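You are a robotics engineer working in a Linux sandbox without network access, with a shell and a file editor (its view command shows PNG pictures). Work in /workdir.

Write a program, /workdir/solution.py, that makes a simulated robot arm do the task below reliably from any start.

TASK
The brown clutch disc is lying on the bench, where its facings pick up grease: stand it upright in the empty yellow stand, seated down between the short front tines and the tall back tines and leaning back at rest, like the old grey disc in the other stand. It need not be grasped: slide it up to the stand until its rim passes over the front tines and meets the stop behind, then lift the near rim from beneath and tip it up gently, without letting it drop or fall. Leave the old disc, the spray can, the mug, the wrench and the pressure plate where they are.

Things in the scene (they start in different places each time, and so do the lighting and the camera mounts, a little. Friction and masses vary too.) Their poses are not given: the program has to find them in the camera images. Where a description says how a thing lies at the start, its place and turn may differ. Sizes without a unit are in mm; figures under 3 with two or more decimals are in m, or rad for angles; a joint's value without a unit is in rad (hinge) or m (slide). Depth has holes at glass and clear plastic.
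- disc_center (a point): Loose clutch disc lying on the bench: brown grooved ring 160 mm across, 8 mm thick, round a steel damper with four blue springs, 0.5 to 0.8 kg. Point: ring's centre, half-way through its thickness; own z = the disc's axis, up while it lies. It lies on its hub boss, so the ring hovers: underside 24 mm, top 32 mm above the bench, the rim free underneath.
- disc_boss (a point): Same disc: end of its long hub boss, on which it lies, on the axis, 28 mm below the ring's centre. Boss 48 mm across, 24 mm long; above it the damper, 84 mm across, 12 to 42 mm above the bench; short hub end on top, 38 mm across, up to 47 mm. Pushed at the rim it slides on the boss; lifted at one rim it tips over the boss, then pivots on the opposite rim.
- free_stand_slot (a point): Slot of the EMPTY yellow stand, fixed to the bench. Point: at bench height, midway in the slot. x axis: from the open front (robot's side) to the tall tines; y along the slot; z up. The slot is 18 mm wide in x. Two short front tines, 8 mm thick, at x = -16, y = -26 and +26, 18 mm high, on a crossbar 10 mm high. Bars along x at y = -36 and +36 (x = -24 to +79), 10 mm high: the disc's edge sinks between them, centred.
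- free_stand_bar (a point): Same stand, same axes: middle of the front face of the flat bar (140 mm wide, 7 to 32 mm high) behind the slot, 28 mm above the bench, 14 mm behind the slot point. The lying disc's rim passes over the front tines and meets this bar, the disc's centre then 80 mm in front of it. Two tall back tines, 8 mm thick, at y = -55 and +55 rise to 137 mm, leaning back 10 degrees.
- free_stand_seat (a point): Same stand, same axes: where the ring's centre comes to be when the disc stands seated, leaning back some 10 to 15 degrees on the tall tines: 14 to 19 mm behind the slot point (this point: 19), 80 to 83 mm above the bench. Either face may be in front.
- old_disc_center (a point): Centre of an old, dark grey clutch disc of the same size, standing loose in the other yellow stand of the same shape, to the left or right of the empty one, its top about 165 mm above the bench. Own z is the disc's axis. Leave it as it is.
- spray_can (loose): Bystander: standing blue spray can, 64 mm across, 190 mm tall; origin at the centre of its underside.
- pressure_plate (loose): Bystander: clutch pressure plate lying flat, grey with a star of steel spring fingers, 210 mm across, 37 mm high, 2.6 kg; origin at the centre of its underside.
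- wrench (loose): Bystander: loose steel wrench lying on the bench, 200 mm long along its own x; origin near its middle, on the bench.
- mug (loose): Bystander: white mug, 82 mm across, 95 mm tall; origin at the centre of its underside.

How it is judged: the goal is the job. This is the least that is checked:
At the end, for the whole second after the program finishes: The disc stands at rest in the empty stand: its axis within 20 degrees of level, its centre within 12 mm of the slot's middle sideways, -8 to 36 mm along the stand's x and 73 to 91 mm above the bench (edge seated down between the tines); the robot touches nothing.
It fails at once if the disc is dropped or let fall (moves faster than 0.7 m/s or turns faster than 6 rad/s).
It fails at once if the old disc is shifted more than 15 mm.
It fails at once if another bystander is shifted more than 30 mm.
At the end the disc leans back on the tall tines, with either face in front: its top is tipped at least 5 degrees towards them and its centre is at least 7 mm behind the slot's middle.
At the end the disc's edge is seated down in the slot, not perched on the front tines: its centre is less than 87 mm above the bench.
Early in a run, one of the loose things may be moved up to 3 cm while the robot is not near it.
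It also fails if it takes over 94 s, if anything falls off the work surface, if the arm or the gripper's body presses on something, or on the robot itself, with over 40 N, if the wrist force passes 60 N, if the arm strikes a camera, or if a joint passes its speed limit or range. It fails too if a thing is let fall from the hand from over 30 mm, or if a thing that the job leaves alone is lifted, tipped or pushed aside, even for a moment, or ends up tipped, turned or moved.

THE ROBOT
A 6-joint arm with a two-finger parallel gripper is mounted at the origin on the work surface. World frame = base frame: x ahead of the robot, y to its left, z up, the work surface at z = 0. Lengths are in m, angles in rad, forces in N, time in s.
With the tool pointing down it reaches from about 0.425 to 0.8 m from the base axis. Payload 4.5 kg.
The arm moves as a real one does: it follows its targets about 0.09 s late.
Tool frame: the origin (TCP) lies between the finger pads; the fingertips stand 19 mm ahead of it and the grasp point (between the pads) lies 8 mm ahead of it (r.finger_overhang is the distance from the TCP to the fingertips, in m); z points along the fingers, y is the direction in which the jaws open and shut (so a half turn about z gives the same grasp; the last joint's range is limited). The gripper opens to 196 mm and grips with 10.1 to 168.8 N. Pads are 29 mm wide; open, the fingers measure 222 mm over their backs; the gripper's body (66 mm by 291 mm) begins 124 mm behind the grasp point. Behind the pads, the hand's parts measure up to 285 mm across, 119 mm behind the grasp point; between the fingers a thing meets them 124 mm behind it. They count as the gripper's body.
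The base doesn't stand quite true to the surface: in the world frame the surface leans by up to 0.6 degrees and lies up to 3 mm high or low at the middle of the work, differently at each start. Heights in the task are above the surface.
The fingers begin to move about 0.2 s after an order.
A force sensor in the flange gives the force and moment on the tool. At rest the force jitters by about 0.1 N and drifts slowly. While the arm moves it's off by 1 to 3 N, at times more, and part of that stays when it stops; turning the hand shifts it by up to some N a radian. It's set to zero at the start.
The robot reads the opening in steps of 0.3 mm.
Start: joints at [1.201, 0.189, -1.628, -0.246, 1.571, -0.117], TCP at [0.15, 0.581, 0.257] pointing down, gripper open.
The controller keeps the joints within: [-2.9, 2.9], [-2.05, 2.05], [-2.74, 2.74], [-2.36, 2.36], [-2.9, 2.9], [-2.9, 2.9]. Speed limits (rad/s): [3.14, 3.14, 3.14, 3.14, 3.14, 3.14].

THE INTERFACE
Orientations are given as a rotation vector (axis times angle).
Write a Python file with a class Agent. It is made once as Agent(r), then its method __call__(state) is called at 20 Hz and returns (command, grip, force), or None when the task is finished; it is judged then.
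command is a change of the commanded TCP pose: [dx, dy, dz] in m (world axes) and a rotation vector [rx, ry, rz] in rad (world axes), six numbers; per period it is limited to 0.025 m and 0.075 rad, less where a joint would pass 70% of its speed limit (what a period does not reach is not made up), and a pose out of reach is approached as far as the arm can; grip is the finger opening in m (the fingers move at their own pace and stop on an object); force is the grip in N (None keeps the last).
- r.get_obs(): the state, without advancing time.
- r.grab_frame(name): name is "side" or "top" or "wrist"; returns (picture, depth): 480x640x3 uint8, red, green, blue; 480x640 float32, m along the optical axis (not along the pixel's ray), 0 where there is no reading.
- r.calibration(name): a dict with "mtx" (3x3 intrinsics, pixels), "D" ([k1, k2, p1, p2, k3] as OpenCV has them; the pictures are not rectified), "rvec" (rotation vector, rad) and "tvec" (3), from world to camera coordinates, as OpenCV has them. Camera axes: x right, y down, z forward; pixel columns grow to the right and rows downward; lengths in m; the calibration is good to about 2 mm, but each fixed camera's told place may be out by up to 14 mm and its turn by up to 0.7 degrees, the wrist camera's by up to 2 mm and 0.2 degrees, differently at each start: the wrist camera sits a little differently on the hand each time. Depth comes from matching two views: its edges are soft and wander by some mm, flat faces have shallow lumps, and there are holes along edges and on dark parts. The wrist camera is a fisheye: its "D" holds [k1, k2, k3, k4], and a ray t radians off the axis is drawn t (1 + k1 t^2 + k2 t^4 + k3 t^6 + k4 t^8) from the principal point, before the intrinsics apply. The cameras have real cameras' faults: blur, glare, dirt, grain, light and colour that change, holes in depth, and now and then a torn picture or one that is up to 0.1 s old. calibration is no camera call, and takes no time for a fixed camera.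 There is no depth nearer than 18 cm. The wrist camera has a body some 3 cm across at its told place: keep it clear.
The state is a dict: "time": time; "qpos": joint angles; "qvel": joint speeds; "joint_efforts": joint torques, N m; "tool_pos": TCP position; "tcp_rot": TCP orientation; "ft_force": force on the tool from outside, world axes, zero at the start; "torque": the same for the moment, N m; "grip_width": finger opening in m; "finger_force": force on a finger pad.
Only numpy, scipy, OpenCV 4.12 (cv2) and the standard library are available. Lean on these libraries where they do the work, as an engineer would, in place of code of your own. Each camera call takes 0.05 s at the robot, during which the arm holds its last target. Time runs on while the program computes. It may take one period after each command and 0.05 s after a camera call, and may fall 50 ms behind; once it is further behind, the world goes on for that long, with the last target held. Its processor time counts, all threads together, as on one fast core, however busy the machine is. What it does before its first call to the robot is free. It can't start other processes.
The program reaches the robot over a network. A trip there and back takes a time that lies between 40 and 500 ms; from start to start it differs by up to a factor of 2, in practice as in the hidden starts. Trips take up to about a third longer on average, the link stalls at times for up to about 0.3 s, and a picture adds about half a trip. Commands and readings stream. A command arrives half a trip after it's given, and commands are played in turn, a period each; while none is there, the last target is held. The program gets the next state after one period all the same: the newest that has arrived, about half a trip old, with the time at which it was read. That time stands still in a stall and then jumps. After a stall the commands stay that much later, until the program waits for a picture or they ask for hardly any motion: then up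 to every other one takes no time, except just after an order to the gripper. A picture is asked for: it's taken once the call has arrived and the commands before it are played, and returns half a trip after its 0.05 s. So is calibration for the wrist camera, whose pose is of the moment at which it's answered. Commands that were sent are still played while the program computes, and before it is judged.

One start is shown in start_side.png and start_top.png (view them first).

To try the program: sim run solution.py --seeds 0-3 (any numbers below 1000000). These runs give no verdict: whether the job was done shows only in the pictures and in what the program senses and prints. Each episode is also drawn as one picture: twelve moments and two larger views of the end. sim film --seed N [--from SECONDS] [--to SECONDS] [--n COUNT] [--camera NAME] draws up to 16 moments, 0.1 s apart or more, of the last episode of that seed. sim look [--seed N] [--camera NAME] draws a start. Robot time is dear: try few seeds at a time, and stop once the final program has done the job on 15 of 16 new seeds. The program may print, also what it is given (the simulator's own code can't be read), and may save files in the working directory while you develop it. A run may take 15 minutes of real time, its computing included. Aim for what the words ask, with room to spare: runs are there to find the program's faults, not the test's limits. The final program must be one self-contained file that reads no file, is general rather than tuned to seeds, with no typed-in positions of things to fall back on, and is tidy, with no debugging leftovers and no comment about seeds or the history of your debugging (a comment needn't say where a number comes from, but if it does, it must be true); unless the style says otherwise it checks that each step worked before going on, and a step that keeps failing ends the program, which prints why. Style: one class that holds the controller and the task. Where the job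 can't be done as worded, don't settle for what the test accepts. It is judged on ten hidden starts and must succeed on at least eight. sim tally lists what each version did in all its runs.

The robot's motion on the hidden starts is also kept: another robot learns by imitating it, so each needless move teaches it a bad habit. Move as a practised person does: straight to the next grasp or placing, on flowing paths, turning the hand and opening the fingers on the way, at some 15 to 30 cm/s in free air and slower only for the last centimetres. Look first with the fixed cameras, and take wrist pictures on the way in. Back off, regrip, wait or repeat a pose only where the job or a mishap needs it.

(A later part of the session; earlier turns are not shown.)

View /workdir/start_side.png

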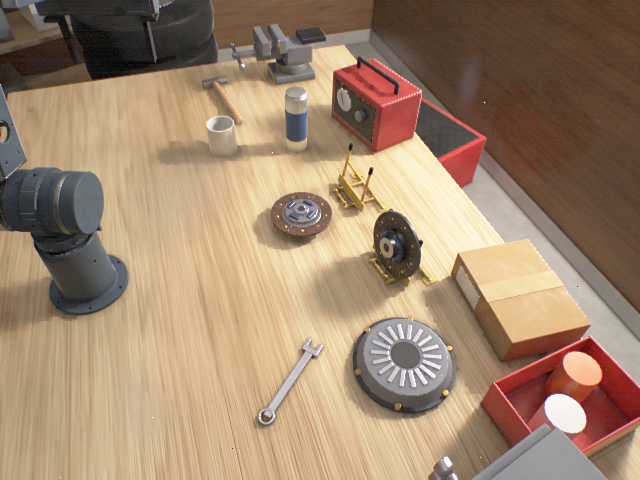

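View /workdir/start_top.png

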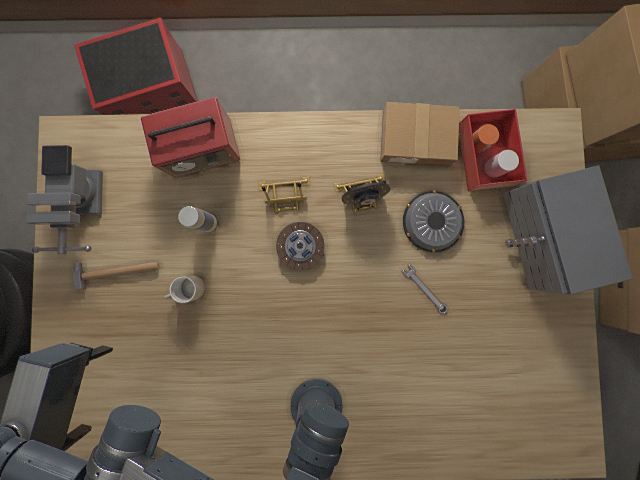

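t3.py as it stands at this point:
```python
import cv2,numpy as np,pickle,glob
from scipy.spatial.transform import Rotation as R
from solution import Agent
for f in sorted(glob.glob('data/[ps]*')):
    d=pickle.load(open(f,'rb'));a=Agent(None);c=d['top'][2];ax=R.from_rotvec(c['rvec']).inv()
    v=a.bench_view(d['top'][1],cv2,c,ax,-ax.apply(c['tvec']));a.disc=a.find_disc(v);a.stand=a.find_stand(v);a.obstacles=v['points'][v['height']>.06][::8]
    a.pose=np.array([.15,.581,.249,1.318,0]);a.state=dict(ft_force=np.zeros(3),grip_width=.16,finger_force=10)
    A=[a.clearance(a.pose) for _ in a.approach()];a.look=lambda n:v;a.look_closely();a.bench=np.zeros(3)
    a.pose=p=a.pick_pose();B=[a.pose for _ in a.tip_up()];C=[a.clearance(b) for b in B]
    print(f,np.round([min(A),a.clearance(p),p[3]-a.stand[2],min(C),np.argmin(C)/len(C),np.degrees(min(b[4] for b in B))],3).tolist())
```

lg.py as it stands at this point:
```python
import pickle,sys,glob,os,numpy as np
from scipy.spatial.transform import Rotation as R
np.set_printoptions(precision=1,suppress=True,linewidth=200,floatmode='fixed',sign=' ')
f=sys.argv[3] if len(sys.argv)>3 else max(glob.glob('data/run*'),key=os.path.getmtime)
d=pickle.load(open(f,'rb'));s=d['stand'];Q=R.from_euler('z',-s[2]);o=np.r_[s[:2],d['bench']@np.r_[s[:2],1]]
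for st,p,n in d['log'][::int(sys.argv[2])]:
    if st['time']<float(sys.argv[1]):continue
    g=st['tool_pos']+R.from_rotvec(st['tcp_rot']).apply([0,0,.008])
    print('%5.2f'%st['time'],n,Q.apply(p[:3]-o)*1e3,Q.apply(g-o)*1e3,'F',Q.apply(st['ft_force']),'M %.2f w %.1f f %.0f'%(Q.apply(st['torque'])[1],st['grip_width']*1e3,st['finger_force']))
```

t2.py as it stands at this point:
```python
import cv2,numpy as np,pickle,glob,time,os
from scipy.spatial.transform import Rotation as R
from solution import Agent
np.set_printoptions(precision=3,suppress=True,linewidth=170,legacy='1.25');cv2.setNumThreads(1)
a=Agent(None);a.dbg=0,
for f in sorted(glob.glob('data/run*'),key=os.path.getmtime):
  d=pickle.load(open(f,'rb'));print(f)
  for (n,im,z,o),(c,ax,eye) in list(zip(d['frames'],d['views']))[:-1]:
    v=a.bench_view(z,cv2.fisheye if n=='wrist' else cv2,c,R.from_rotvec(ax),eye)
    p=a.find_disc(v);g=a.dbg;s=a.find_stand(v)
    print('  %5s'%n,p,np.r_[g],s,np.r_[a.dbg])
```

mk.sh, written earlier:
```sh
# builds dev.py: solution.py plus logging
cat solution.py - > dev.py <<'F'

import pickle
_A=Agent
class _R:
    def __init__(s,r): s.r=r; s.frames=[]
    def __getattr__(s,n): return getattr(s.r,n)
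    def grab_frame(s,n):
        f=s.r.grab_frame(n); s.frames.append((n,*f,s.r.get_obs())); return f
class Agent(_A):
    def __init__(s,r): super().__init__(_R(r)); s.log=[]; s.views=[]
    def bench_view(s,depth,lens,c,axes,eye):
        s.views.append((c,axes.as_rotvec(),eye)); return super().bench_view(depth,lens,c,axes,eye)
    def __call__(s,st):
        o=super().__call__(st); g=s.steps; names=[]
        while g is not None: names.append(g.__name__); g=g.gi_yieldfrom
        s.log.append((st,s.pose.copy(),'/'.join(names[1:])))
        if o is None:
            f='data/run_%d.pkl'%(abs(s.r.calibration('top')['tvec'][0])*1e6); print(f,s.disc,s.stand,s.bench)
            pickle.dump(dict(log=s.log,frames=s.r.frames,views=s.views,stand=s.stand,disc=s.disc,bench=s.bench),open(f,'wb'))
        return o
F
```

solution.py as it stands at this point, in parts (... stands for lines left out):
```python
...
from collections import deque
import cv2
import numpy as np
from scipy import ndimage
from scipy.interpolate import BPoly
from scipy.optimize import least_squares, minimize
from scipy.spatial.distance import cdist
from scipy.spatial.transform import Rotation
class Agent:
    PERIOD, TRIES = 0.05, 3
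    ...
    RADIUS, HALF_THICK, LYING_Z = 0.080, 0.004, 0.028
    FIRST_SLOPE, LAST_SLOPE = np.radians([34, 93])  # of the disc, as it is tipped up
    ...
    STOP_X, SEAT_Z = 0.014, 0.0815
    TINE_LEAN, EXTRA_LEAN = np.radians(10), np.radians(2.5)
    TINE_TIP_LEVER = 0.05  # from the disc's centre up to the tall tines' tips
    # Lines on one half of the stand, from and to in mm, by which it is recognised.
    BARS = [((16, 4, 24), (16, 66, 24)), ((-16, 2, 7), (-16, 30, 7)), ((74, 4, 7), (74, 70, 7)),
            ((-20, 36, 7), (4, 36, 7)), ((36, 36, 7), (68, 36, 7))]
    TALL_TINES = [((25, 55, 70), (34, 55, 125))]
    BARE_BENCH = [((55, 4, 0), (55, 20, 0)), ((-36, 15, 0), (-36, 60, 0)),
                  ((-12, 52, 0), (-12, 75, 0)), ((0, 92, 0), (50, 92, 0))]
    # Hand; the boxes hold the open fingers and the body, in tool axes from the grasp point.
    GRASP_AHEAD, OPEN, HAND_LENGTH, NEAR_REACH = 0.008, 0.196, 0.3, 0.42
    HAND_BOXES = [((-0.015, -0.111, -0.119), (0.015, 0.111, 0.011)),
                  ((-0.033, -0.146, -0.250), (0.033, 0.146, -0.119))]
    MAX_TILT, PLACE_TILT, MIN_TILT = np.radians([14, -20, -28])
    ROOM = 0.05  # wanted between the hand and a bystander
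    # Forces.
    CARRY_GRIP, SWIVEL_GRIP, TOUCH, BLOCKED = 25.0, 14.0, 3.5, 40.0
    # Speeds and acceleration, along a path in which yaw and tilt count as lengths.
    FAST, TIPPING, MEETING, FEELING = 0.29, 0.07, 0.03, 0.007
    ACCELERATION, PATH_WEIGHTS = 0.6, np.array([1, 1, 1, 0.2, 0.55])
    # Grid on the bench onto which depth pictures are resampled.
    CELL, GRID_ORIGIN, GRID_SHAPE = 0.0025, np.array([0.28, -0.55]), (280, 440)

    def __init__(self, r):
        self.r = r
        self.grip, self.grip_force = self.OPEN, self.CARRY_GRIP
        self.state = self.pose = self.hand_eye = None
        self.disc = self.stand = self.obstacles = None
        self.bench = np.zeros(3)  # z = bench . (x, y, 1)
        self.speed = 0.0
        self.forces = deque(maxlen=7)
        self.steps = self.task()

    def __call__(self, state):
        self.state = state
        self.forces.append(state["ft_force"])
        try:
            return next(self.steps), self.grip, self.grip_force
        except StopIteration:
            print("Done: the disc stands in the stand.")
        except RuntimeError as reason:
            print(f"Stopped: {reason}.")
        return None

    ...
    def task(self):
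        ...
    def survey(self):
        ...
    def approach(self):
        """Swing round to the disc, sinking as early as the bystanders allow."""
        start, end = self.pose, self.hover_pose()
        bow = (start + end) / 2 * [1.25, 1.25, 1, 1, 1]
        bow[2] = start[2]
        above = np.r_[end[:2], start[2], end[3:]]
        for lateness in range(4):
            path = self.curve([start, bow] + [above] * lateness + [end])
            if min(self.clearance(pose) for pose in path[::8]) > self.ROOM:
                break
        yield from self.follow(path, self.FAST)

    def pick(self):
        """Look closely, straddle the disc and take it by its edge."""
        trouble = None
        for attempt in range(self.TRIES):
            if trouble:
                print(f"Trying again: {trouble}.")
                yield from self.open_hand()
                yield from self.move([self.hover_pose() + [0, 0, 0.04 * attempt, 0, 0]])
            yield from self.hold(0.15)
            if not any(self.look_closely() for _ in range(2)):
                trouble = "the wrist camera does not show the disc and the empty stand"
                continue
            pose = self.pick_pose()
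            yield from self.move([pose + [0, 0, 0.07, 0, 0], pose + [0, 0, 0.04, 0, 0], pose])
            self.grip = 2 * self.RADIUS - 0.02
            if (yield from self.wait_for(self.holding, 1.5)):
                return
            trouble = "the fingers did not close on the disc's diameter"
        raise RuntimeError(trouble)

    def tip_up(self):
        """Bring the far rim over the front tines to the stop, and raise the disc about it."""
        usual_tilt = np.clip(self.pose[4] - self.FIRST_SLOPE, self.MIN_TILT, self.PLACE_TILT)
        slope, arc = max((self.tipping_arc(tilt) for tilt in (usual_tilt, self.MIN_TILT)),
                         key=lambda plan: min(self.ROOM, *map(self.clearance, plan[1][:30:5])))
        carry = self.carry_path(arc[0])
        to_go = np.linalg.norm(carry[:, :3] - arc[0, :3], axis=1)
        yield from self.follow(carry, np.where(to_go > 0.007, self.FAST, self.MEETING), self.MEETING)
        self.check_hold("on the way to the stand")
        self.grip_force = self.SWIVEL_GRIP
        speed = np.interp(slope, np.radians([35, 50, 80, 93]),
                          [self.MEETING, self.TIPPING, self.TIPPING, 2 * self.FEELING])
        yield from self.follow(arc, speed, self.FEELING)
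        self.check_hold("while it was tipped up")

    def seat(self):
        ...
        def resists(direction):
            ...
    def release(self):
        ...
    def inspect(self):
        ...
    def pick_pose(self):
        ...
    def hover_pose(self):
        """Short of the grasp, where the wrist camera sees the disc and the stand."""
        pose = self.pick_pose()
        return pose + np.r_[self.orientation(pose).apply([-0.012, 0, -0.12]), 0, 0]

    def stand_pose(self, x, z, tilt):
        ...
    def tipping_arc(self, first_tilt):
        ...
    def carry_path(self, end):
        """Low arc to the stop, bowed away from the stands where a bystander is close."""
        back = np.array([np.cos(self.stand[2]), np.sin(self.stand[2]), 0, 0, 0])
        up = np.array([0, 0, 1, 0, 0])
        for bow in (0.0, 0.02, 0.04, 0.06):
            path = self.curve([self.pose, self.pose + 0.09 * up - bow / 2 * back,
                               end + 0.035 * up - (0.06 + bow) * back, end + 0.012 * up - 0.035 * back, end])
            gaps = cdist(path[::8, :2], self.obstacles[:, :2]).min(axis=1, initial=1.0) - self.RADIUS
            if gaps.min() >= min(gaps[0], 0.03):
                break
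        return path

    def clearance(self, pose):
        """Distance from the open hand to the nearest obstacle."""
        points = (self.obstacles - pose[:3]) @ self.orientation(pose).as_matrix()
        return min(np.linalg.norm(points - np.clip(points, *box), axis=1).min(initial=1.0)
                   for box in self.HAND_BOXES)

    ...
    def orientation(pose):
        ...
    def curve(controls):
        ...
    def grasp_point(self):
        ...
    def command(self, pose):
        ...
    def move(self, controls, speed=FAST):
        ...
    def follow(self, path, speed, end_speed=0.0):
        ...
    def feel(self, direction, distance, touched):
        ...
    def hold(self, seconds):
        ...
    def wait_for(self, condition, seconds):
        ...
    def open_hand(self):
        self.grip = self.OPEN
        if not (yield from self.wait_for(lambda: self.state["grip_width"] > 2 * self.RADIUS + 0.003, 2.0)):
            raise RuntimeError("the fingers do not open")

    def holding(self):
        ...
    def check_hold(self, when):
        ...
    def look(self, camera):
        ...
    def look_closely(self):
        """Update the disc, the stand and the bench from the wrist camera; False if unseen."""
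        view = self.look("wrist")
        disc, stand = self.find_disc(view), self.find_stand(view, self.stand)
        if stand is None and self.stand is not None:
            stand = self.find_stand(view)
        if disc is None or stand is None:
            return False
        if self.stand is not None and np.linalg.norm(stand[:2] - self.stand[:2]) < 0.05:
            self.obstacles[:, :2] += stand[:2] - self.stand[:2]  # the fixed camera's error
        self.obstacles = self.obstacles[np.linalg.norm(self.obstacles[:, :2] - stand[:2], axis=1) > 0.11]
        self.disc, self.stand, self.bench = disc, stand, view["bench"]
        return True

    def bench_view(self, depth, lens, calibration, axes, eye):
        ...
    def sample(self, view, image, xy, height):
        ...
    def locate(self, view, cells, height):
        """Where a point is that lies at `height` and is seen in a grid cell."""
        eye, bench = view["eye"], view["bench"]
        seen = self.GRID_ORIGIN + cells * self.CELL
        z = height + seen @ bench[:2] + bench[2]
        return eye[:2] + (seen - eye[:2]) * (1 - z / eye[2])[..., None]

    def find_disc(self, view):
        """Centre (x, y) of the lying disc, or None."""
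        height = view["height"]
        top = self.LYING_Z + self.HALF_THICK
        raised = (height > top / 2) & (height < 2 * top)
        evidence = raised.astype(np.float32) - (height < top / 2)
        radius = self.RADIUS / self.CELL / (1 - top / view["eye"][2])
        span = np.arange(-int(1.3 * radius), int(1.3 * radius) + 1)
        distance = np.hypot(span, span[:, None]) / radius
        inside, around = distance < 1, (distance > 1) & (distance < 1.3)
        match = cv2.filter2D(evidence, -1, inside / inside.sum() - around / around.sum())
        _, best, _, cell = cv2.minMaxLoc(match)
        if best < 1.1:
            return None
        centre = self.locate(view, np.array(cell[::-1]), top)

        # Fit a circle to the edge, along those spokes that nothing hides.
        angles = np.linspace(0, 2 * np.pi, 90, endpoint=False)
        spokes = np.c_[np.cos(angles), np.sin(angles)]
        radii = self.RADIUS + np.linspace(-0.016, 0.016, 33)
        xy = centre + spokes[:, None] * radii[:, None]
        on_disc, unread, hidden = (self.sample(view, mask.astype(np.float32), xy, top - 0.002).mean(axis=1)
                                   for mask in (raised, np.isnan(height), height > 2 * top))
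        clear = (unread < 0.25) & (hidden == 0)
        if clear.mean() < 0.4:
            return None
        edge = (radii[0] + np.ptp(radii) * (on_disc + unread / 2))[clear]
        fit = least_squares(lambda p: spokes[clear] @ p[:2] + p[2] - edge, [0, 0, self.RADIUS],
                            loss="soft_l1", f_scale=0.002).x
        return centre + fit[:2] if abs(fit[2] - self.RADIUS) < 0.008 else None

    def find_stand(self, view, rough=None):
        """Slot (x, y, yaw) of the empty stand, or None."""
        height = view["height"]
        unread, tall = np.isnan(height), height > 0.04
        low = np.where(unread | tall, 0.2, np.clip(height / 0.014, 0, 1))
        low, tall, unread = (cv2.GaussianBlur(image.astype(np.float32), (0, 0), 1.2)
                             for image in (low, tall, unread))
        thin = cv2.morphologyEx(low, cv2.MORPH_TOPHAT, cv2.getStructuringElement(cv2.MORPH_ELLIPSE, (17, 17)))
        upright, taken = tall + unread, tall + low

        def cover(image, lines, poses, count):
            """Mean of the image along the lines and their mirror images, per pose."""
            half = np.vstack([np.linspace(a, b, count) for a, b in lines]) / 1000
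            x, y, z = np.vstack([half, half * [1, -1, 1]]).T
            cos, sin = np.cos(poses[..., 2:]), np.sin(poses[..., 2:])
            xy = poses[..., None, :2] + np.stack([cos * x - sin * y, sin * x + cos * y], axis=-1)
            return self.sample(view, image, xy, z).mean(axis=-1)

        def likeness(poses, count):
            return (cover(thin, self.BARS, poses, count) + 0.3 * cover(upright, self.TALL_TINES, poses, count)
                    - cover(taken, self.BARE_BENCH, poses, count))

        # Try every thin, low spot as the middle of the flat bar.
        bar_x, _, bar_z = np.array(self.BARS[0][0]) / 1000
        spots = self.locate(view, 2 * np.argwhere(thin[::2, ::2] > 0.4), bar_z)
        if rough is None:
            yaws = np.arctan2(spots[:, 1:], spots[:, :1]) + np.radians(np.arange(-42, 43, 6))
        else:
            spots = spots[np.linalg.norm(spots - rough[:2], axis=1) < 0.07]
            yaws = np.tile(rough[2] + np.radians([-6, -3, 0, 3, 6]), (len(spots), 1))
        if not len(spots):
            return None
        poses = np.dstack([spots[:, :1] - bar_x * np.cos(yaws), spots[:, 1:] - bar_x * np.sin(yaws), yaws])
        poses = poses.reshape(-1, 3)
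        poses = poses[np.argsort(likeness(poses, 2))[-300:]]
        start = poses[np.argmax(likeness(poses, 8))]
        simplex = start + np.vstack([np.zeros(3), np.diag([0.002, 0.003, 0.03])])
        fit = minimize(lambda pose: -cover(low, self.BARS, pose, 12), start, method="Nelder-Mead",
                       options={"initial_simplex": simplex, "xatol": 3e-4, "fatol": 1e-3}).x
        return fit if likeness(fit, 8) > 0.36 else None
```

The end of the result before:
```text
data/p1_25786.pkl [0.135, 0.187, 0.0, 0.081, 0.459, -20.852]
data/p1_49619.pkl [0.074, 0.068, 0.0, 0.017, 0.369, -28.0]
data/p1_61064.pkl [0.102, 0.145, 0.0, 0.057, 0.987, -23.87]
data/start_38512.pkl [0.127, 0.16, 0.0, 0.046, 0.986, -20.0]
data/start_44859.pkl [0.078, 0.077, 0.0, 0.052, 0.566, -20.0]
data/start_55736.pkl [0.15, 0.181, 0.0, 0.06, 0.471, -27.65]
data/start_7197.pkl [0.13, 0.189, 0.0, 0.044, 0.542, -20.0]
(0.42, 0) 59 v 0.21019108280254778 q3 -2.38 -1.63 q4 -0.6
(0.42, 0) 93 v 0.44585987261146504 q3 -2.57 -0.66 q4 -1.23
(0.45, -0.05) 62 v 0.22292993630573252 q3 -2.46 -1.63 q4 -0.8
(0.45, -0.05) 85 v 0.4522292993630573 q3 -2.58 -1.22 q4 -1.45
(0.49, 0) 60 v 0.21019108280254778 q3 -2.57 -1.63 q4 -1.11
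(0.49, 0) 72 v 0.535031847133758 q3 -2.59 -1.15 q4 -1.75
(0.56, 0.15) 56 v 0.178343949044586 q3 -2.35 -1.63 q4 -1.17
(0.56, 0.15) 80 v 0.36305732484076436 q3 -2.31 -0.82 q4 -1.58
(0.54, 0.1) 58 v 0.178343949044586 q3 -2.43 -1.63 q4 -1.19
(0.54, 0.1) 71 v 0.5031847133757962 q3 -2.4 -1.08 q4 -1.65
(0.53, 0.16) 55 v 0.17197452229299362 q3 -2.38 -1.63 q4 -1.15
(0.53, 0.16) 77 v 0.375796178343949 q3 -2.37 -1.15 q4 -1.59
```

```bash
cd /workdir; python3 - <<'E'
s=open('solution.py').read()
i=s.index('        for bow in (0.0');j=s.index('    def clearance')
s=s[:i]+'''
        def path(bow, rise):
            return self.curve([self.pose, self.pose + (0.09 + rise) * up - bow / 2 * back,
                               end + (0.035 + rise) * up - (0.06 + bow) * back,
                               end + (0.012 + rise / 4) * up - 0.035 * back, end])

        def disc_room(bow):
            gaps = cdist(path(bow, 0)[::8, :2], self.obstacles[:, :2]) - self.RADIUS
            return round(gaps.min(initial=self.CARRY_ROOM), 3)

        def hand_room(rise):
            return round(min(self.CARRY_ROOM, *map(self.clearance, path(best_bow, rise)[::8])), 3)

        best_bow = max((0.0, 0.02, 0.04, 0.06), key=disc_room)
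        return path(best_bow, max((0.0, 0.025, 0.05), key=hand_room))

'''+s[j:]
s=s.replace("bowed away from the stands where a bystander is close","bowed or raised only where a bystander is close")
s=s.replace("    ROOM = 0.05  # wanted between the hand and a bystander","    ROOM, CARRY_ROOM = 0.05, 0.035  # wanted from bystanders, without and with the disc")
s=s.replace("min(self.ROOM, *map(self.clearance, plan","min(self.CARRY_ROOM, *map(self.clearance, plan")
open('solution.py','w').write(s)
E
python3 t3.py; sim run solution.py --seeds 100-103
```

```text
data/p1_25786.pkl [0.135, 0.187, 0.0, 0.081, 0.459, -20.852]
data/p1_49619.pkl [0.074, 0.068, 0.0, 0.028, 0.43, -28.0]
data/p1_61064.pkl [0.102, 0.145, 0.0, 0.057, 0.987, -23.87]
data/start_38512.pkl [0.127, 0.16, 0.0, 0.046, 0.986, -20.0]
data/start_44859.pkl [0.078, 0.077, 0.0, 0.052, 0.566, -20.0]
data/start_55736.pkl [0.15, 0.181, 0.0, 0.06, 0.471, -27.65]
data/start_7197.pkl [0.13, 0.189, 0.0, 0.044, 0.542, -20.0]
seed 100: ran (9.16 s, 0.11 s of it while the program computed)
  peaks (forces smoothed over 0.04 s; joint_speed as a share of its limit): {'wrist_N': 52.82, 'joint_speed': 0.48}
  printed:
    Stopped: the hand is blocked.
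seed 101: ran (15.47 s, 0.12 s of it while the program computed)
  peaks (forces smoothed over 0.04 s; joint_speed as a share of its limit): {'wrist_N': 15.27, 'joint_speed': 0.5}
  printed:
    The disc's top is 159 mm high, 33 mm behind the slot.
    Done: the disc stands in the stand.
seed 102: ran (15.42 s, 0.11 s of it while the program computed)
  peaks (forces smoothed over 0.04 s; joint_speed as a share of its limit): {'wrist_N': 17.13, 'joint_speed': 0.5}
  printed:
    The disc's top is 159 mm high, 33 mm behind the slot.
    Done: the disc stands in the stand.
seed 103: ran (15.22 s, 0.16 s of it while the program computed)
  peaks (forces smoothed over 0.04 s; joint_speed as a share of its limit): {'wrist_N': 11.79, 'joint_speed': 0.4}
  printed:
    The disc's top is 158 mm high, 33 mm behind the slot.
    Done: the disc stands in the stand.
seed 100 drawn, picture: /workdir/pics/film_17_100.png
seed 101 drawn, picture: /workdir/pics/film_17_101.png
seed 102 drawn, picture: /workdir/pics/film_17_102.png
seed 103 drawn, picture: /workdir/pics/film_17_103.png
4 run
```

```bash
cd /workdir; sim film --seed 100 --from 6.5 --to 8.6 --n 9; sh mk.sh; sim run dev.py --seeds 100; python3 lg.py 4.6 1 | head -90
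```

View /workdir/pics/film_17_100.png

```text
picture: /workdir/pics/part_3_100.png
seed 100: ran (9.09 s, 0.09 s of it while the program computed)
  peaks (forces smoothed over 0.04 s; joint_speed as a share of its limit): {'wrist_N': 52.07, 'joint_speed': 0.48}
  printed:
    Stopped: the hand is blocked.
    data/run_77812.pkl [0.4677689  0.02761618] [0.66361064 0.19383239 0.17273045] [-0.00400726 -0.00078692  0.00087271]
seed 100 drawn, picture: /workdir/pics/film_18_100.png
1 run
 4.62 pick/move/follow [-221.5 -130.1   35.3] [-225.9 -132.9   86.7] F [-0.9  1.5 -1.7] M 0.33 w 195.9 f 0
 4.67 pick/move/follow [-221.5 -130.1   31.8] [-223.5 -131.6   73.2] F [-0.2  1.8 -1.3] M 0.38 w 195.9 f 0
 4.72 pick/move/follow [-221.5 -130.1   29.6] [-222.4 -130.8   62.7] F [-1.0  0.8 -1.8] M 0.41 w 195.9 f 0
 4.78 pick/move/follow [-221.5 -130.1   28.9] [-222.0 -130.4   53.7] F [-1.9  1.8 -1.6] M 0.49 w 195.9 f 0
 4.83 pick/wait_for [-221.5 -130.1   28.9] [-221.9 -130.2   46.5] F [-1.8  1.5 -0.7] M 0.47 w 195.9 f 0
 4.88 pick/wait_for [-221.5 -130.1   28.9] [-221.7 -130.2   40.5] F [-0.4  1.6 -0.4] M 0.45 w 195.9 f 0
 4.92 pick/wait_for [-221.5 -130.1   28.9] [-221.7 -130.1   35.6] F [-1.5  2.0 -1.1] M 0.47 w 195.9 f 0
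 4.97 pick/wait_for [-221.5 -130.1   28.9] [-221.7 -130.1   32.6] F [-1.9  1.6 -0.6] M 0.47 w 195.9 f 0
 5.02 pick/wait_for [-221.5 -130.1   28.9] [-221.8 -130.1   30.2] F [-2.4  1.3 -1.1] M 0.48 w 195.9 f 0
 5.08 pick/wait_for [-221.5 -130.1   28.9] [-221.7 -130.1   29.0] F [-2.2  1.0 -0.7] M 0.46 w 195.9 f 0
 5.12 pick/wait_for [-221.5 -130.1   28.9] [-221.5 -130.1   28.9] F [-2.0  0.8  0.1] M 0.47 w 195.9 f 0
 5.17 pick/wait_for [-221.5 -130.1   28.9] [-221.4 -130.0   29.1] F [-1.8  1.0  0.7] M 0.45 w 195.9 f 0
 5.22 pick/wait_for [-221.5 -130.1   28.9] [-221.3 -130.0   29.1] F [-2.0  0.9  0.6] M 0.46 w 193.5 f 0
 5.28 pick/wait_for [-221.5 -130.1   28.9] [-221.3 -129.7   29.1] F [-1.9  2.8  0.1] M 0.47 w 185.6 f 1
 5.32 pick/wait_for [-221.5 -130.1   28.9] [-221.3 -129.7   29.1] F [-1.8  2.7  0.2] M 0.48 w 177.3 f 1
 5.38 pick/wait_for [-221.5 -130.1   28.9] [-221.3 -129.6   29.1] F [-1.8  2.5  0.2] M 0.47 w 164.6 f 1
 5.42 tip_up/follow [-221.5 -130.1   30.1] [-221.4 -129.9   29.1] F [-1.8  1.4  0.0] M 0.25 w 158.8 f 25
 5.47 tip_up/follow [-221.4 -130.0   31.9] [-221.4 -129.9   29.1] F [-1.5  1.3 -0.5] M 0.40 w 158.8 f 25
 5.53 tip_up/follow [-221.3 -129.8   35.3] [-221.4 -129.9   29.1] F [-1.7  1.3 -0.3] M 0.41 w 158.8 f 25
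 5.58 tip_up/follow [-220.8 -129.3   40.1] [-221.4 -129.9   29.1] F [-1.6  1.5 -0.3] M 0.40 w 158.8 f 25
 5.62 tip_up/follow [-219.9 -128.2   45.6] [-221.4 -129.9   29.1] F [-1.6  1.2 -0.1] M 0.38 w 158.8 f 25
 5.67 tip_up/follow [-218.4 -126.5   51.5] [-221.5 -129.9   29.1] F [-1.0  0.3 -4.2] M 0.49 w 158.8 f 25
 5.72 tip_up/follow [-216.3 -124.1   57.3] [-222.3 -129.7   29.5] F [-1.4  0.7 -6.4] M 0.72 w 158.8 f 25
 5.77 tip_up/follow [-213.7 -121.0   62.7] [-222.9 -129.5   30.7] F [-2.9  0.9 -8.1] M 0.95 w 158.8 f 25
 5.82 tip_up/follow [-210.5 -117.4   67.8] [-223.0 -129.3   33.6] F [-2.3  1.1 -6.7] M 0.88 w 158.8 f 25
 5.88 tip_up/follow [-206.8 -113.2   72.4] [-222.4 -128.6   38.7] F [-2.1  0.8 -6.2] M 0.87 w 158.8 f 25
 5.92 tip_up/follow [-202.9 -108.7   76.4] [-221.4 -127.5   43.9] F [-2.0  0.9 -5.4] M 0.86 w 158.8 f 25
 5.97 tip_up/follow [-198.9 -104.2   79.7] [-219.8 -125.9   49.5] F [-3.3  0.1 -4.4] M 0.84 w 158.8 f 25
 6.02 tip_up/follow [-194.8  -99.7   82.5] [-218.0 -124.0   54.2] F [-2.3  0.0 -4.3] M 0.76 w 158.8 f 25
 6.07 tip_up/follow [-190.6  -95.1   84.8] [-215.3 -121.1   59.7] F [-2.7  0.5 -4.4] M 0.68 w 158.8 f 25
 6.12 tip_up/follow [-186.4  -90.5   86.8] [-211.6 -117.0   65.7] F [-3.8 -0.5 -3.5] M 0.61 w 158.8 f 25
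 6.17 tip_up/follow [-182.1  -85.9   88.4] [-207.9 -112.9   70.3] F [-3.0  0.7 -4.1] M 0.48 w 158.8 f 25
 6.22 tip_up/follow [-177.7  -81.3   89.8] [-203.9 -108.6   74.4] F [-1.8  1.4 -4.3] M 0.36 w 158.8 f 25
 6.28 tip_up/follow [-173.4  -76.7   90.9] [-199.8 -104.1   77.8] F [-1.5  1.6 -3.8] M 0.26 w 158.8 f 25
 6.33 tip_up/follow [-168.9  -72.1   91.8] [-195.7  -99.5   80.8] F [-2.4  1.5 -5.3] M 0.22 w 158.8 f 25
 6.38 tip_up/follow [-164.4  -67.5   92.5] [-191.4  -95.0   83.7] F [-1.8 -0.2 -3.1] M 0.05 w 158.8 f 25
 6.42 tip_up/follow [-159.8  -62.9   93.0] [-187.0  -90.4   86.1] F [-2.3  1.2 -3.8] M -0.03 w 158.8 f 25
 6.47 tip_up/follow [-155.2  -58.4   93.2] [-182.7  -85.8   87.9] F [-1.8  1.3 -4.6] M -0.12 w 158.8 f 25
 6.52 tip_up/follow [-150.5  -53.8   93.3] [-179.1  -82.0   89.1] F [-3.3  0.6 -4.4] M -0.21 w 158.8 f 25
 6.58 tip_up/follow [-145.7  -49.2   93.2] [-174.1  -76.7   90.4] F [-2.2  0.0 -4.2] M -0.32 w 158.8 f 25
 6.62 tip_up/follow [-140.7  -44.7   92.9] [-169.6  -72.1   91.4] F [-2.1  0.7 -3.7] M -0.40 w 158.8 f 25
 6.67 tip_up/follow [-135.7  -40.1   92.5] [-165.9  -68.2   92.0] F [-0.0  0.6 -4.2] M -0.50 w 158.8 f 25
 6.72 tip_up/follow [-130.5  -35.6   91.8] [-160.5  -62.9   92.6] F [-1.0  0.3 -5.0] M -0.59 w 158.8 f 25
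 6.78 tip_up/follow [-125.2  -31.1   90.9] [-155.9  -58.3   92.9] F [-2.7  0.4 -4.7] M -0.68 w 158.8 f 25
 6.83 tip_up/follow [-119.7  -26.7   89.8] [-151.1  -53.8   93.0] F [-2.1  0.3 -4.7] M -0.79 w 158.8 f 25
 6.88 tip_up/follow [-113.9  -22.3   88.5] [-146.3  -49.3   92.9] F [-1.4  1.7 -3.5] M -0.88 w 158.8 f 25
 6.92 tip_up/follow [-107.8  -17.9   86.8] [-141.3  -45.0   92.7] F [-1.9  2.0 -4.8] M -0.97 w 158.8 f 25
 6.97 tip_up/follow [-101.3  -13.7   84.9] [-136.3  -40.7   92.2] F [-1.1  0.9 -3.5] M -1.05 w 158.8 f 25
 7.02 tip_up/follow [-94.9 -10.0  82.6] [-131.9  -36.9   91.7] F [-1.7  1.6 -5.1] M -1.13 w 158.8 f 25
 7.08 tip_up/follow [-88.5  -6.8  80.3] [-125.7  -31.7   90.7] F [-2.3 -0.2 -5.6] M -1.23 w 158.8 f 25
 7.12 tip_up/follow [-82.3  -4.3  77.7] [-121.0  -28.0   89.9] F [-1.3  1.3 -5.3] M -1.31 w 158.8 f 25
 7.17 tip_up/follow [-76.3  -2.4  75.2] [-114.2  -22.8   88.3] F [-1.7  0.1 -3.8] M -1.38 w 158.8 f 25
 7.22 tip_up/follow [-70.6  -1.1  72.7] [-108.0  -18.5   86.7] F [-1.1  1.5 -4.1] M -1.50 w 158.8 f 25
 7.28 tip_up/follow [-65.6  -0.5  70.6] [-101.6  -14.4   84.8] F [-0.8  0.5 -4.0] M -1.64 w 158.8 f 25
 7.32 tip_up/follow [-61.7  -0.2  68.9] [-96.3 -11.2  82.9] F [-1.4  0.7 -3.6] M -1.70 w 158.8 f 25
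 7.37 tip_up/follow [-59.1  -0.1  67.9] [-90.0  -7.9  80.5] F [-0.6  1.0 -4.8] M -1.76 w 158.8 f 25
 7.42 tip_up/follow [-57.6  -0.0  67.3] [-82.9  -4.9  77.5] F [-1.1  2.4 -5.5] M -1.88 w 158.8 f 25
 7.47 tip_up/follow [-56.2  -0.0  66.8] [-77.9  -3.2  75.3] F [-1.0  2.7 -4.6] M -1.90 w 158.8 f 25
 7.52 tip_up/follow [-54.8  -0.0  66.3] [-72.4  -1.8  72.8] F [ 0.2  1.3 -4.2] M -1.98 w 158.8 f 25
 7.57 tip_up/follow [-53.5  -0.0  65.8] [-67.6  -1.0  70.5] F [-0.2  1.4 -0.9] M -0.90 w 158.8 f 25
 7.62  [-53.5  -0.0  65.8] [-64.9  -0.6  68.6] F [-33.9  -0.4  28.2] M 10.50 w 158.8 f 25
```

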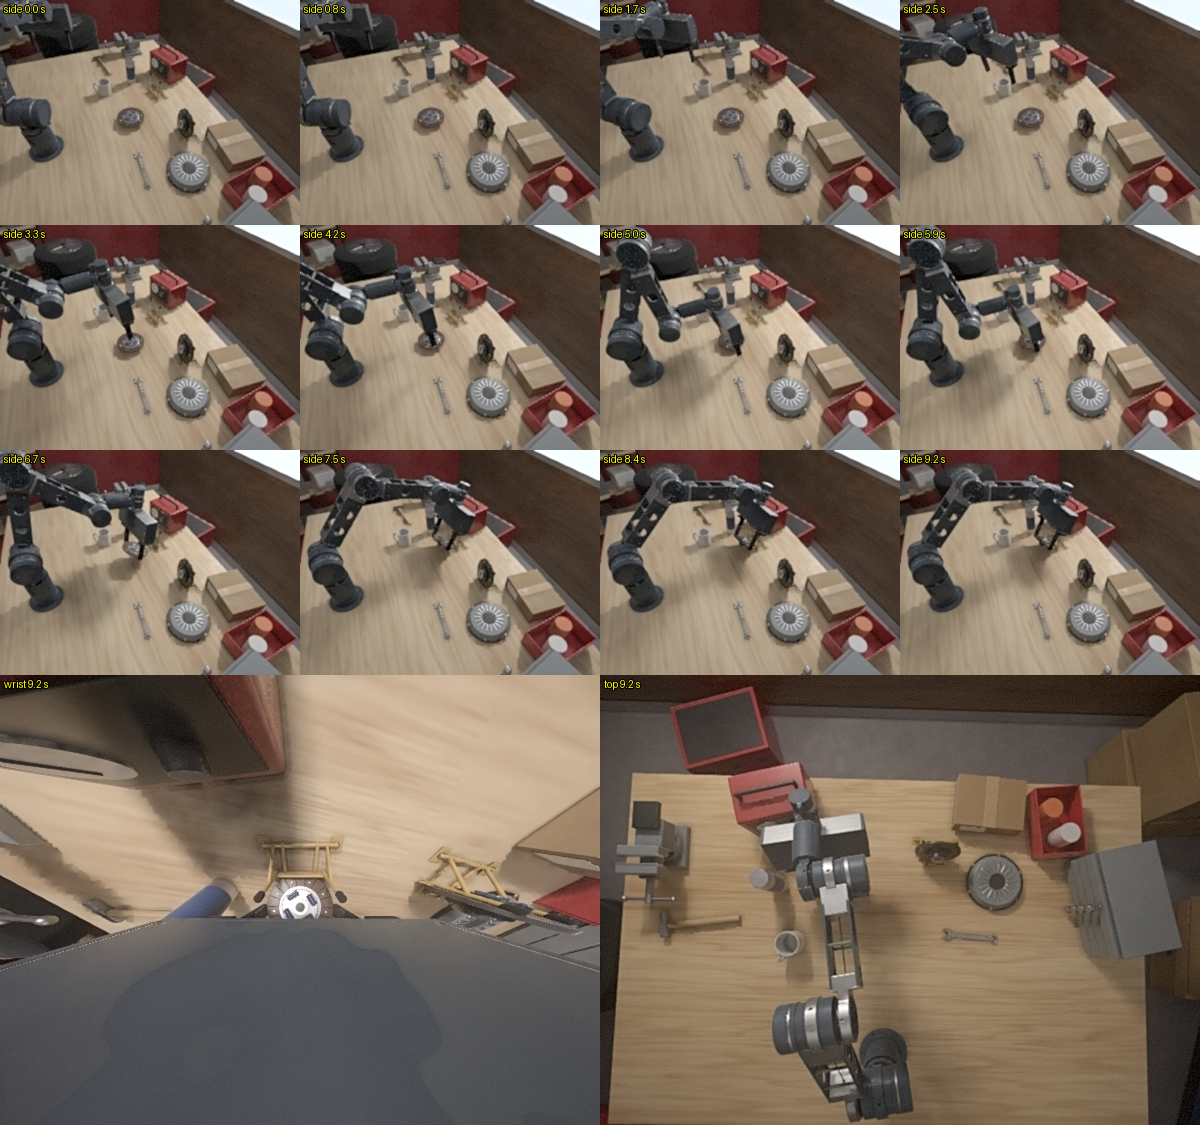

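```bash
cd /workdir; python3 t2.py | tail -3;python3 - <<'E'
import pickle,cv2,numpy as np
from scipy.spatial.transform import Rotation as R
from solution import Agent
d=pickle.load(open('data/run_77812.pkl','rb'));print([(f[0],f[3]['time']) for f in d['frames']])
a=Agent(None);n,im,z,o=d['frames'][1];c,ax,eye=d['views'][1]
v=a.bench_view(z,cv2.fisheye,c,R.from_rotvec(ax),eye);h=v['height'];print(a.find_disc(v),a.find_stand(v))
H=cv2.applyColorMap(np.clip(np.sqrt(np.nan_to_num(h+.003).clip(0)/.17)*255,0,255).astype('u1'),cv2.COLORMAP_TURBO);H[np.isnan(h)]=0
cv2.imwrite('pics/m.png',np.hstack([cv2.resize(im[120:300,200:440,::-1],(640,480)),cv2.resize(H[::-1,::-1][50:260,60:340],(640,480))]))
E
python3 lg.py 3 2 | head -16; sim film --seed 100 --from 3.3 --to 5.2 --n 16 --camera wrist
```

View /workdir/pics/m.png

View /workdir/pics/part_4_100.png

```text
  wrist [0.557 0.056] [0] [ 0.671  0.134 -0.041] [0]
data/run_77812.pkl
    top [0.466 0.009] [0] [0.657 0.177 0.133] [0]
[('top', 0.3833), ('wrist', 3.8667)]
[0.4677689  0.02761618] [0.66358393 0.19385209 0.17367184]
 3.08 approach/follow [-257.3 -122.1  153.6] [-260.9  -52.8  173.6] F [-2.1  0.7  0.0] M 0.37 w 195.9 f 0
 3.17 approach/follow [-256.9 -135.6  149.8] [-259.0  -79.0  166.7] F [-1.0  0.1  0.6] M 0.38 w 195.9 f 0
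 3.27 approach/follow [-256.7 -143.2  147.6] [-257.8 -102.9  160.3] F [-0.9  0.5  0.1] M 0.42 w 195.9 f 0
 3.38 approach/follow [-256.7 -146.4  146.7] [-257.2 -121.8  155.0] F [-0.4  1.3 -0.0] M 0.42 w 195.9 f 0
 3.47 pick/hold/wait_for [-256.7 -146.4  146.7] [-256.8 -134.4  151.5] F [-1.3 -0.1 -0.1] M 0.44 w 195.9 f 0
 3.57 pick/move/follow [-256.2 -146.2  146.1] [-256.7 -142.4  148.9] F [-1.4  0.6 -0.2] M 0.44 w 195.9 f 0
 3.98 pick/move/follow [-253.1 -144.8  141.8] [-256.6 -146.2  147.0] F [-2.2  1.1  0.0] M 0.43 w 195.9 f 0
 4.07 pick/move/follow [-247.1 -141.9  132.7] [-256.6 -146.2  146.9] F [-2.5  1.6  0.5] M 0.44 w 195.9 f 0
 4.17 pick/move/follow [-238.8 -138.1  118.6] [-255.8 -146.2  146.0] F [-3.0  0.7  1.4] M 0.50 w 195.9 f 0
 4.28 pick/move/follow [-229.8 -134.0   98.3] [-252.0 -144.7  141.1] F [-3.0  0.9  1.8] M 0.51 w 195.9 f 0
 4.37 pick/move/follow [-223.8 -131.1   74.1] [-246.3 -142.1  132.7] F [-2.4  0.8  1.5] M 0.50 w 195.9 f 0
 4.47 pick/move/follow [-221.9 -130.3   54.4] [-238.0 -138.4  118.6] F [-1.0  1.8  2.3] M 0.45 w 195.9 f 0
 4.58 pick/move/follow [-221.5 -130.1   40.3] [-228.6 -134.2   96.6] F [-0.2  1.0 -0.3] M 0.34 w 195.9 f 0
 4.67 pick/move/follow [-221.5 -130.1   31.8] [-223.5 -131.6   73.2] F [-0.2  1.8 -1.3] M 0.38 w 195.9 f 0
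 4.78 pick/move/follow [-221.5 -130.1   28.9] [-222.0 -130.4   53.7] F [-1.9  1.8 -1.6] M 0.49 w 195.9 f 0
 4.88 pick/wait_for [-221.5 -130.1   28.9] [-221.7 -130.2   40.5] F [-0.4  1.6 -0.4] M 0.45 w 195.9 f 0
picture: /workdir/pics/part_4_100.png
```

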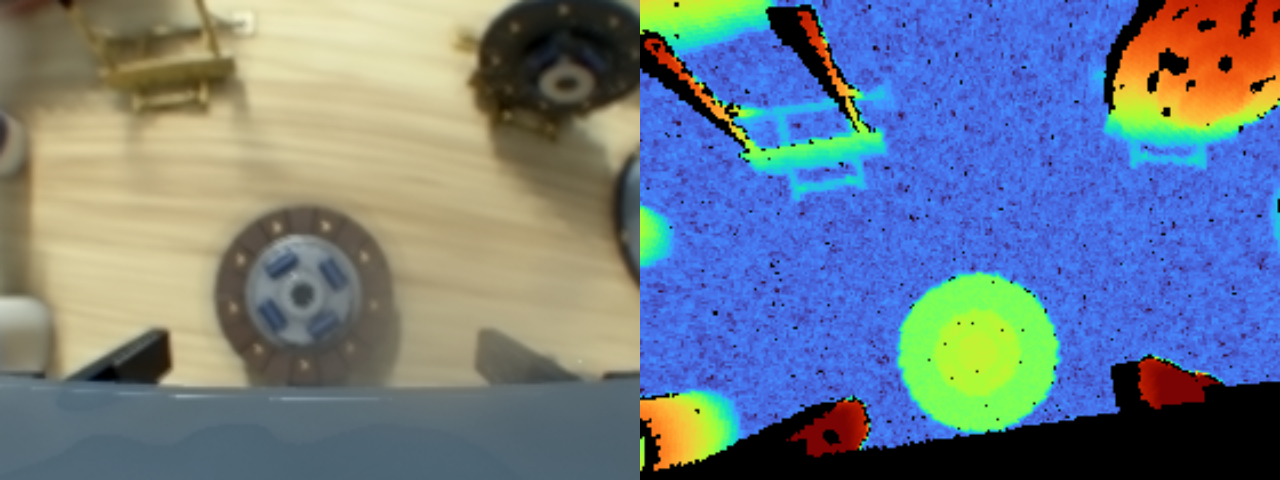

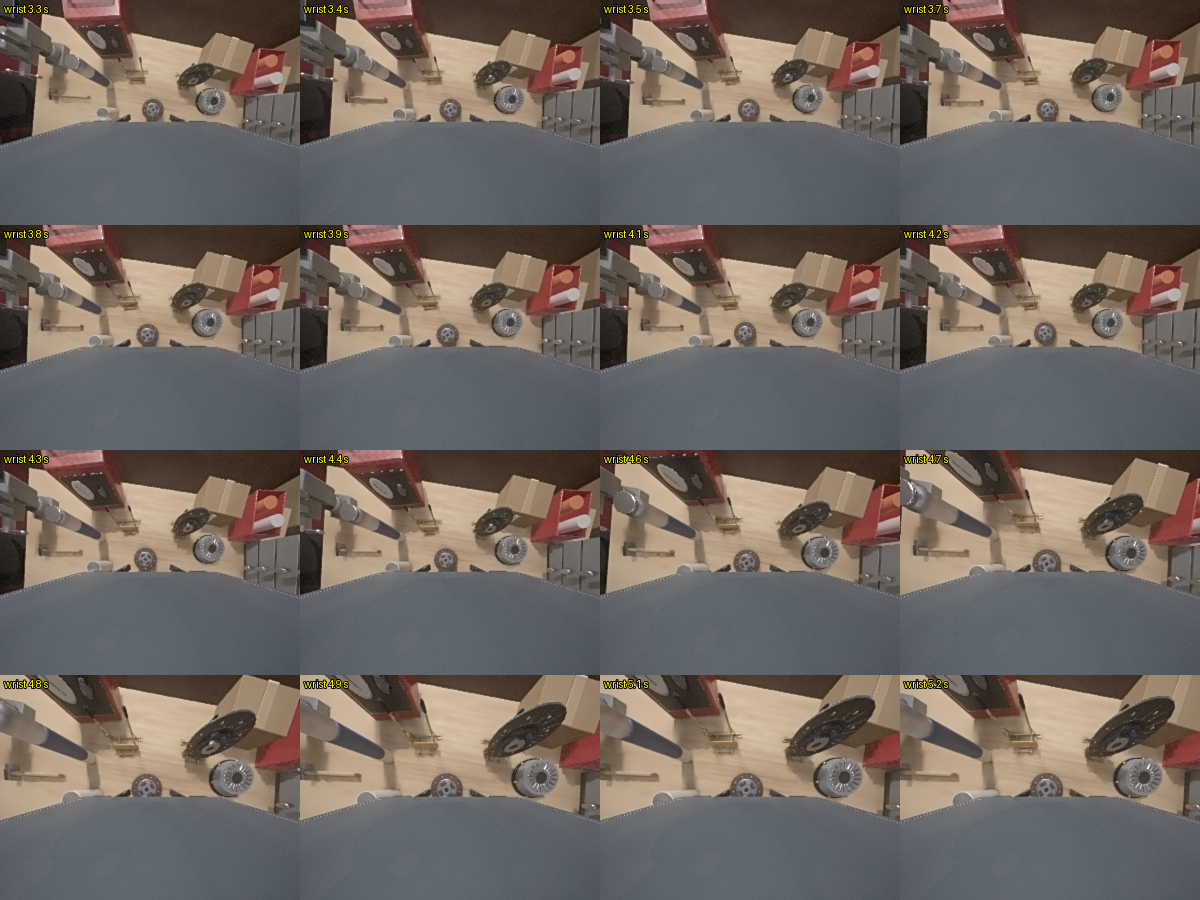

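```bash
cd /workdir; python3 - <<'E'
s=open('solution.py').read()
def rep(a,b):
    global s
    assert s.count(a)==1,(a,s.count(a)); s=s.replace(a,b)
rep("CARRY_GRIP, SWIVEL_GRIP, TOUCH, BLOCKED = 25.0, 14.0, 3.5, 40.0","GRIP_FORCE, TOUCH, BLOCKED = 16.0, 3.5, 35.0")
rep("self.grip, self.grip_force = self.OPEN, self.CARRY_GRIP","self.grip = self.OPEN")
rep("self.grip, self.grip_force\n","self.grip, self.GRIP_FORCE\n")
rep("        self.grip_force = self.SWIVEL_GRIP\n","")
rep("the open fingers and the body, in","the open fingers, the body and the camera, in")
rep("(0.033, 0.146, -0.119))]","(0.033, 0.146, -0.119)),\n                  ((0.055, -0.017, -0.251), (0.089, 0.017, -0.217))]")
rep("for lateness in range(4)","for lateness in range(1, 5)")
rep("apply([-0.012, 0, -0.12])","apply([-0.015, 0, -0.055])")
rep('''"""Short of the grasp, where the wrist camera sees the disc and the stand."""''','''"""Just short of the grasp, where the wrist camera sees the disc and the stand."""''')
rep('''            yield from self.move([pose + [0, 0, 0.07, 0, 0], pose + [0, 0, 0.04, 0, 0], pose])
            self.grip = 2 * self.RADIUS - 0.02
            if (yield from self.wait_for(self.holding, 1.5)):
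''','''            yield from self.move([pose + [0, 0, 0.045, 0, 0], pose + [0, 0, 0.03, 0, 0], pose])
            self.grip = 2 * self.RADIUS - 0.02
            # While the fingers close, see that the disc has not been moved along the pads.
            yield from self.hold(0.2)
            seen = self.find_disc(self.look("wrist"), self.disc)
            if seen is not None:
                self.disc = seen
            centred = abs((self.disc - pose[:2]) @ [np.cos(pose[3]), np.sin(pose[3])]) < 0.005
            if centred and (yield from self.wait_for(self.holding, 1.5)):
''')
rep("to_go > 0.007","to_go > 0.01")
rep('''    def find_disc(self, view):
        """Centre (x, y) of the lying disc, or None."""''','''    def find_disc(self, view, rough=None):
        """Centre (x, y) of the lying disc, or None; near a `rough` place, part of it will do."""''')
rep('''        _, best, _, cell = cv2.minMaxLoc(match)
        if best < 1.1:
''','''        if rough is not None:
            places = self.locate(view, np.dstack(np.indices(self.GRID_SHAPE)), top)
            match[np.linalg.norm(places - rough, axis=-1) > 0.09] = 0
        _, best, _, cell = cv2.minMaxLoc(match)
        if best < (1.1 if rough is None else 0.6):
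''')
rep("clear.mean() < 0.4","clear.mean() < 0.25")
rep('''        fit = least_squares(lambda p: spokes[clear] @ p[:2] + p[2] - edge, [0, 0, self.RADIUS],
                            loss="soft_l1", f_scale=0.002).x
        return centre + fit[:2] if abs(fit[2] - self.RADIUS) < 0.008 else None''','''        fit = least_squares(lambda shift: spokes[clear] @ shift + self.RADIUS - edge, np.zeros(2),
                            loss="soft_l1", f_scale=0.002)
        return centre + fit.x if np.median(abs(fit.fun)) < 0.006 else None''')
rep("disc, stand = self.find_disc(view), self.find_stand(view, self.stand)","disc, stand = self.find_disc(view, self.disc), self.find_stand(view, self.stand)")
open('solution.py','w').write(s)
E
cat > t2.py <<'E'
import cv2,numpy as np,pickle,glob,os,sys
from scipy.spatial.transform import Rotation as R
src=open('solution.py').read().replace("        return centre + fit.x","        self.dbg=best,clear.mean(),np.median(abs(fit.fun))\n        return centre + fit.x").replace("        return fit if","        self.dbg=likeness(fit,8)\n        return fit if")
exec(src)
np.set_printoptions(precision=4,suppress=True,linewidth=170,legacy='1.25')
a=Agent(None);a.dbg=0
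for f in sorted(glob.glob('data/run*'),key=os.path.getmtime):
  d=pickle.load(open(f,'rb'));print(f);p=s=None
  for (n,im,z,o),(c,ax,eye) in list(zip(d['frames'],d['views']))[:-1]:
    v=a.bench_view(z,cv2.fisheye if n=='wrist' else cv2,c,R.from_rotvec(ax),eye)
    p=a.find_disc(v,p);g=a.dbg;s=a.find_stand(v,s)
    print('  %5s'%n,o['time'],p,np.r_[g],s,np.r_[a.dbg],round(v['bench']@np.r_[d['stand'][:2],1],4))
  s=d['stand'];Q=R.from_euler('z',-s[2]);o=np.r_[s[:2],d['bench']@np.r_[s[:2],1]]
  for key in('seat/move','release'):
    for st,_,n in d['log']:
      if n.startswith(key): print('   ',key,(Q.apply(st['tool_pos']+R.from_rotvec(st['tcp_rot']).apply([0,0,.008])-o)*1e3).round(1));break
E
python3 t3.py; python3 ext.py | grep q3; rm data/run*; sh mk.sh; for s in 100 1 7; do sim run dev.py --seeds $s; done; python3 t2.py
```

```text
data/p1_25786.pkl [0.139, 0.188, 0.0, 0.081, 0.447, -20.883]
data/p1_49619.pkl [0.076, 0.068, 0.0, 0.028, 0.432, -28.0]
data/p1_61064.pkl [0.129, 0.145, 0.0, 0.057, 0.988, -23.847]
data/start_38512.pkl [0.152, 0.16, 0.0, 0.046, 0.987, -20.0]
data/start_44859.pkl [0.082, 0.077, 0.0, 0.052, 0.577, -20.0]
data/start_55736.pkl [0.167, 0.18, 0.0, 0.06, 0.483, -27.618]
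data/start_7197.pkl [0.155, 0.19, 0.0, 0.044, 0.554, -20.0]
(0.42, 0) 63 v 0.33121019108280253 q3 -2.53 -1.63 q4 -0.93
(0.42, 0) 95 v 0.4394904458598726 q3 -2.57 -0.66 q4 -1.23
(0.45, -0.05) 65 v 0.375796178343949 q3 -2.58 -1.63 q4 -1.16
(0.45, -0.05) 86 v 0.45859872611464964 q3 -2.58 -1.22 q4 -1.45
(0.49, 0) 65 v 0.43312101910828027 q3 -2.64 -1.63 q4 -1.51
(0.49, 0) 74 v 0.5286624203821656 q3 -2.59 -1.15 q4 -1.75
(0.56, 0.15) 60 v 0.3503184713375796 q3 -2.38 -1.63 q4 -1.44
(0.56, 0.15) 81 v 0.3694267515923567 q3 -2.31 -0.82 q4 -1.58
(0.54, 0.1) 62 v 0.375796178343949 q3 -2.47 -1.63 q4 -1.49
(0.54, 0.1) 73 v 0.4968152866242038 q3 -2.4 -1.08 q4 -1.65
(0.53, 0.16) 60 v 0.356687898089172 q3 -2.43 -1.63 q4 -1.44
(0.53, 0.16) 78 v 0.38216560509554137 q3 -2.37 -1.15 q4 -1.59
seed 100: ran (15.88 s, 0.17 s of it while the program computed)
  peaks (forces smoothed over 0.04 s; joint_speed as a share of its limit): {'wrist_N': 13.94, 'joint_speed': 0.51}
  printed:
    The disc's top is 159 mm high, 31 mm behind the slot.
    Done: the disc stands in the stand.
    data/run_77812.pkl [0.46849353 0.02909056] [0.66387015 0.19429783 0.17139679] [-0.00386092 -0.00090945  0.00084692]
seed 100 drawn, picture: /workdir/pics/film_19_100.png
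1 run
seed 1: ran (15.11 s, 0.11 s of it while the program computed)
  peaks (forces smoothed over 0.04 s; joint_speed as a share of its limit): {'wrist_N': 13.4, 'joint_speed': 0.44}
  printed:
    The disc's top is 159 mm high, 37 mm behind the slot.
    Done: the disc stands in the stand.
    data/run_44859.pkl [0.52699251 0.10430395] [ 0.65136321 -0.10675349  0.05280574] [-0.00755508  0.00031359  0.00521425]
seed 1 drawn, picture: /workdir/pics/film_20_1.png
1 run
seed 7: ran (15.85 s, 0.12 s of it while the program computed)
  peaks (forces smoothed over 0.04 s; joint_speed as a share of its limit): {'wrist_N': 17.24, 'joint_speed': 0.44}
  printed:
    The disc's top is 159 mm high, 33 mm behind the slot.
    Done: the disc stands in the stand.
    data/run_37051.pkl [0.44800157 0.14413279] [ 0.66150452 -0.09255036  0.1497658 ] [ 0.00412519  0.00742479 -0.00035711]
seed 7 drawn, picture: /workdir/pics/film_21_7.png
1 run
data/run_77812.pkl
    top 0.3833 [0.4658 0.0095] [1.8769 1.     0.0017] [0.6565 0.1773 0.133 ] [0.5438] -0.0032
  wrist 4.1083 [0.4688 0.0283] [1.5892 0.7222 0.0007] [0.6639 0.1943 0.1714] [0.7531] -0.0019
  wrist 5.35 [0.4685 0.0291] [1.0514 0.5778 0.0006] [0.6631 0.194  0.1812] [0.7366] -0.0016
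    seat/move [19.3  0.1 90.2]
    release [16.1  0.1 82.5]
data/run_44859.pkl
    top 0.2833 [0.4965 0.1289] [1.8537 1.     0.0019] [ 0.6449 -0.0909  0.0358] [0.5488] -0.0113
  wrist 3.7167 [0.5263 0.1037] [1.7505 0.8556 0.0005] [ 0.6514 -0.1068  0.0528] [0.6833] 0.0003
  wrist 4.9333 [0.527  0.1043] [1.0738 0.5667 0.0007] [ 0.6518 -0.1072  0.0519] [0.6435] 0.0001
    seat/move [24.   0.1 90.4]
    release [21.   0.1 83.7]
data/run_37051.pkl
    top 0.4083 [0.4471 0.1392] [1.8722 1.     0.0015] [ 0.6597 -0.0937  0.169 ] [0.5182] 0.0043
  wrist 3.8083 [0.4477 0.1435] [1.533  0.7    0.0006] [ 0.6615 -0.0926  0.1498] [0.5866] 0.0017
  wrist 4.9917 [0.448  0.1441] [1.0722 0.5556 0.0008] None [0.3406] 0.002
    seat/move [20.3  0.3 90.6]
    release [17.4  0.1 83.6]
```

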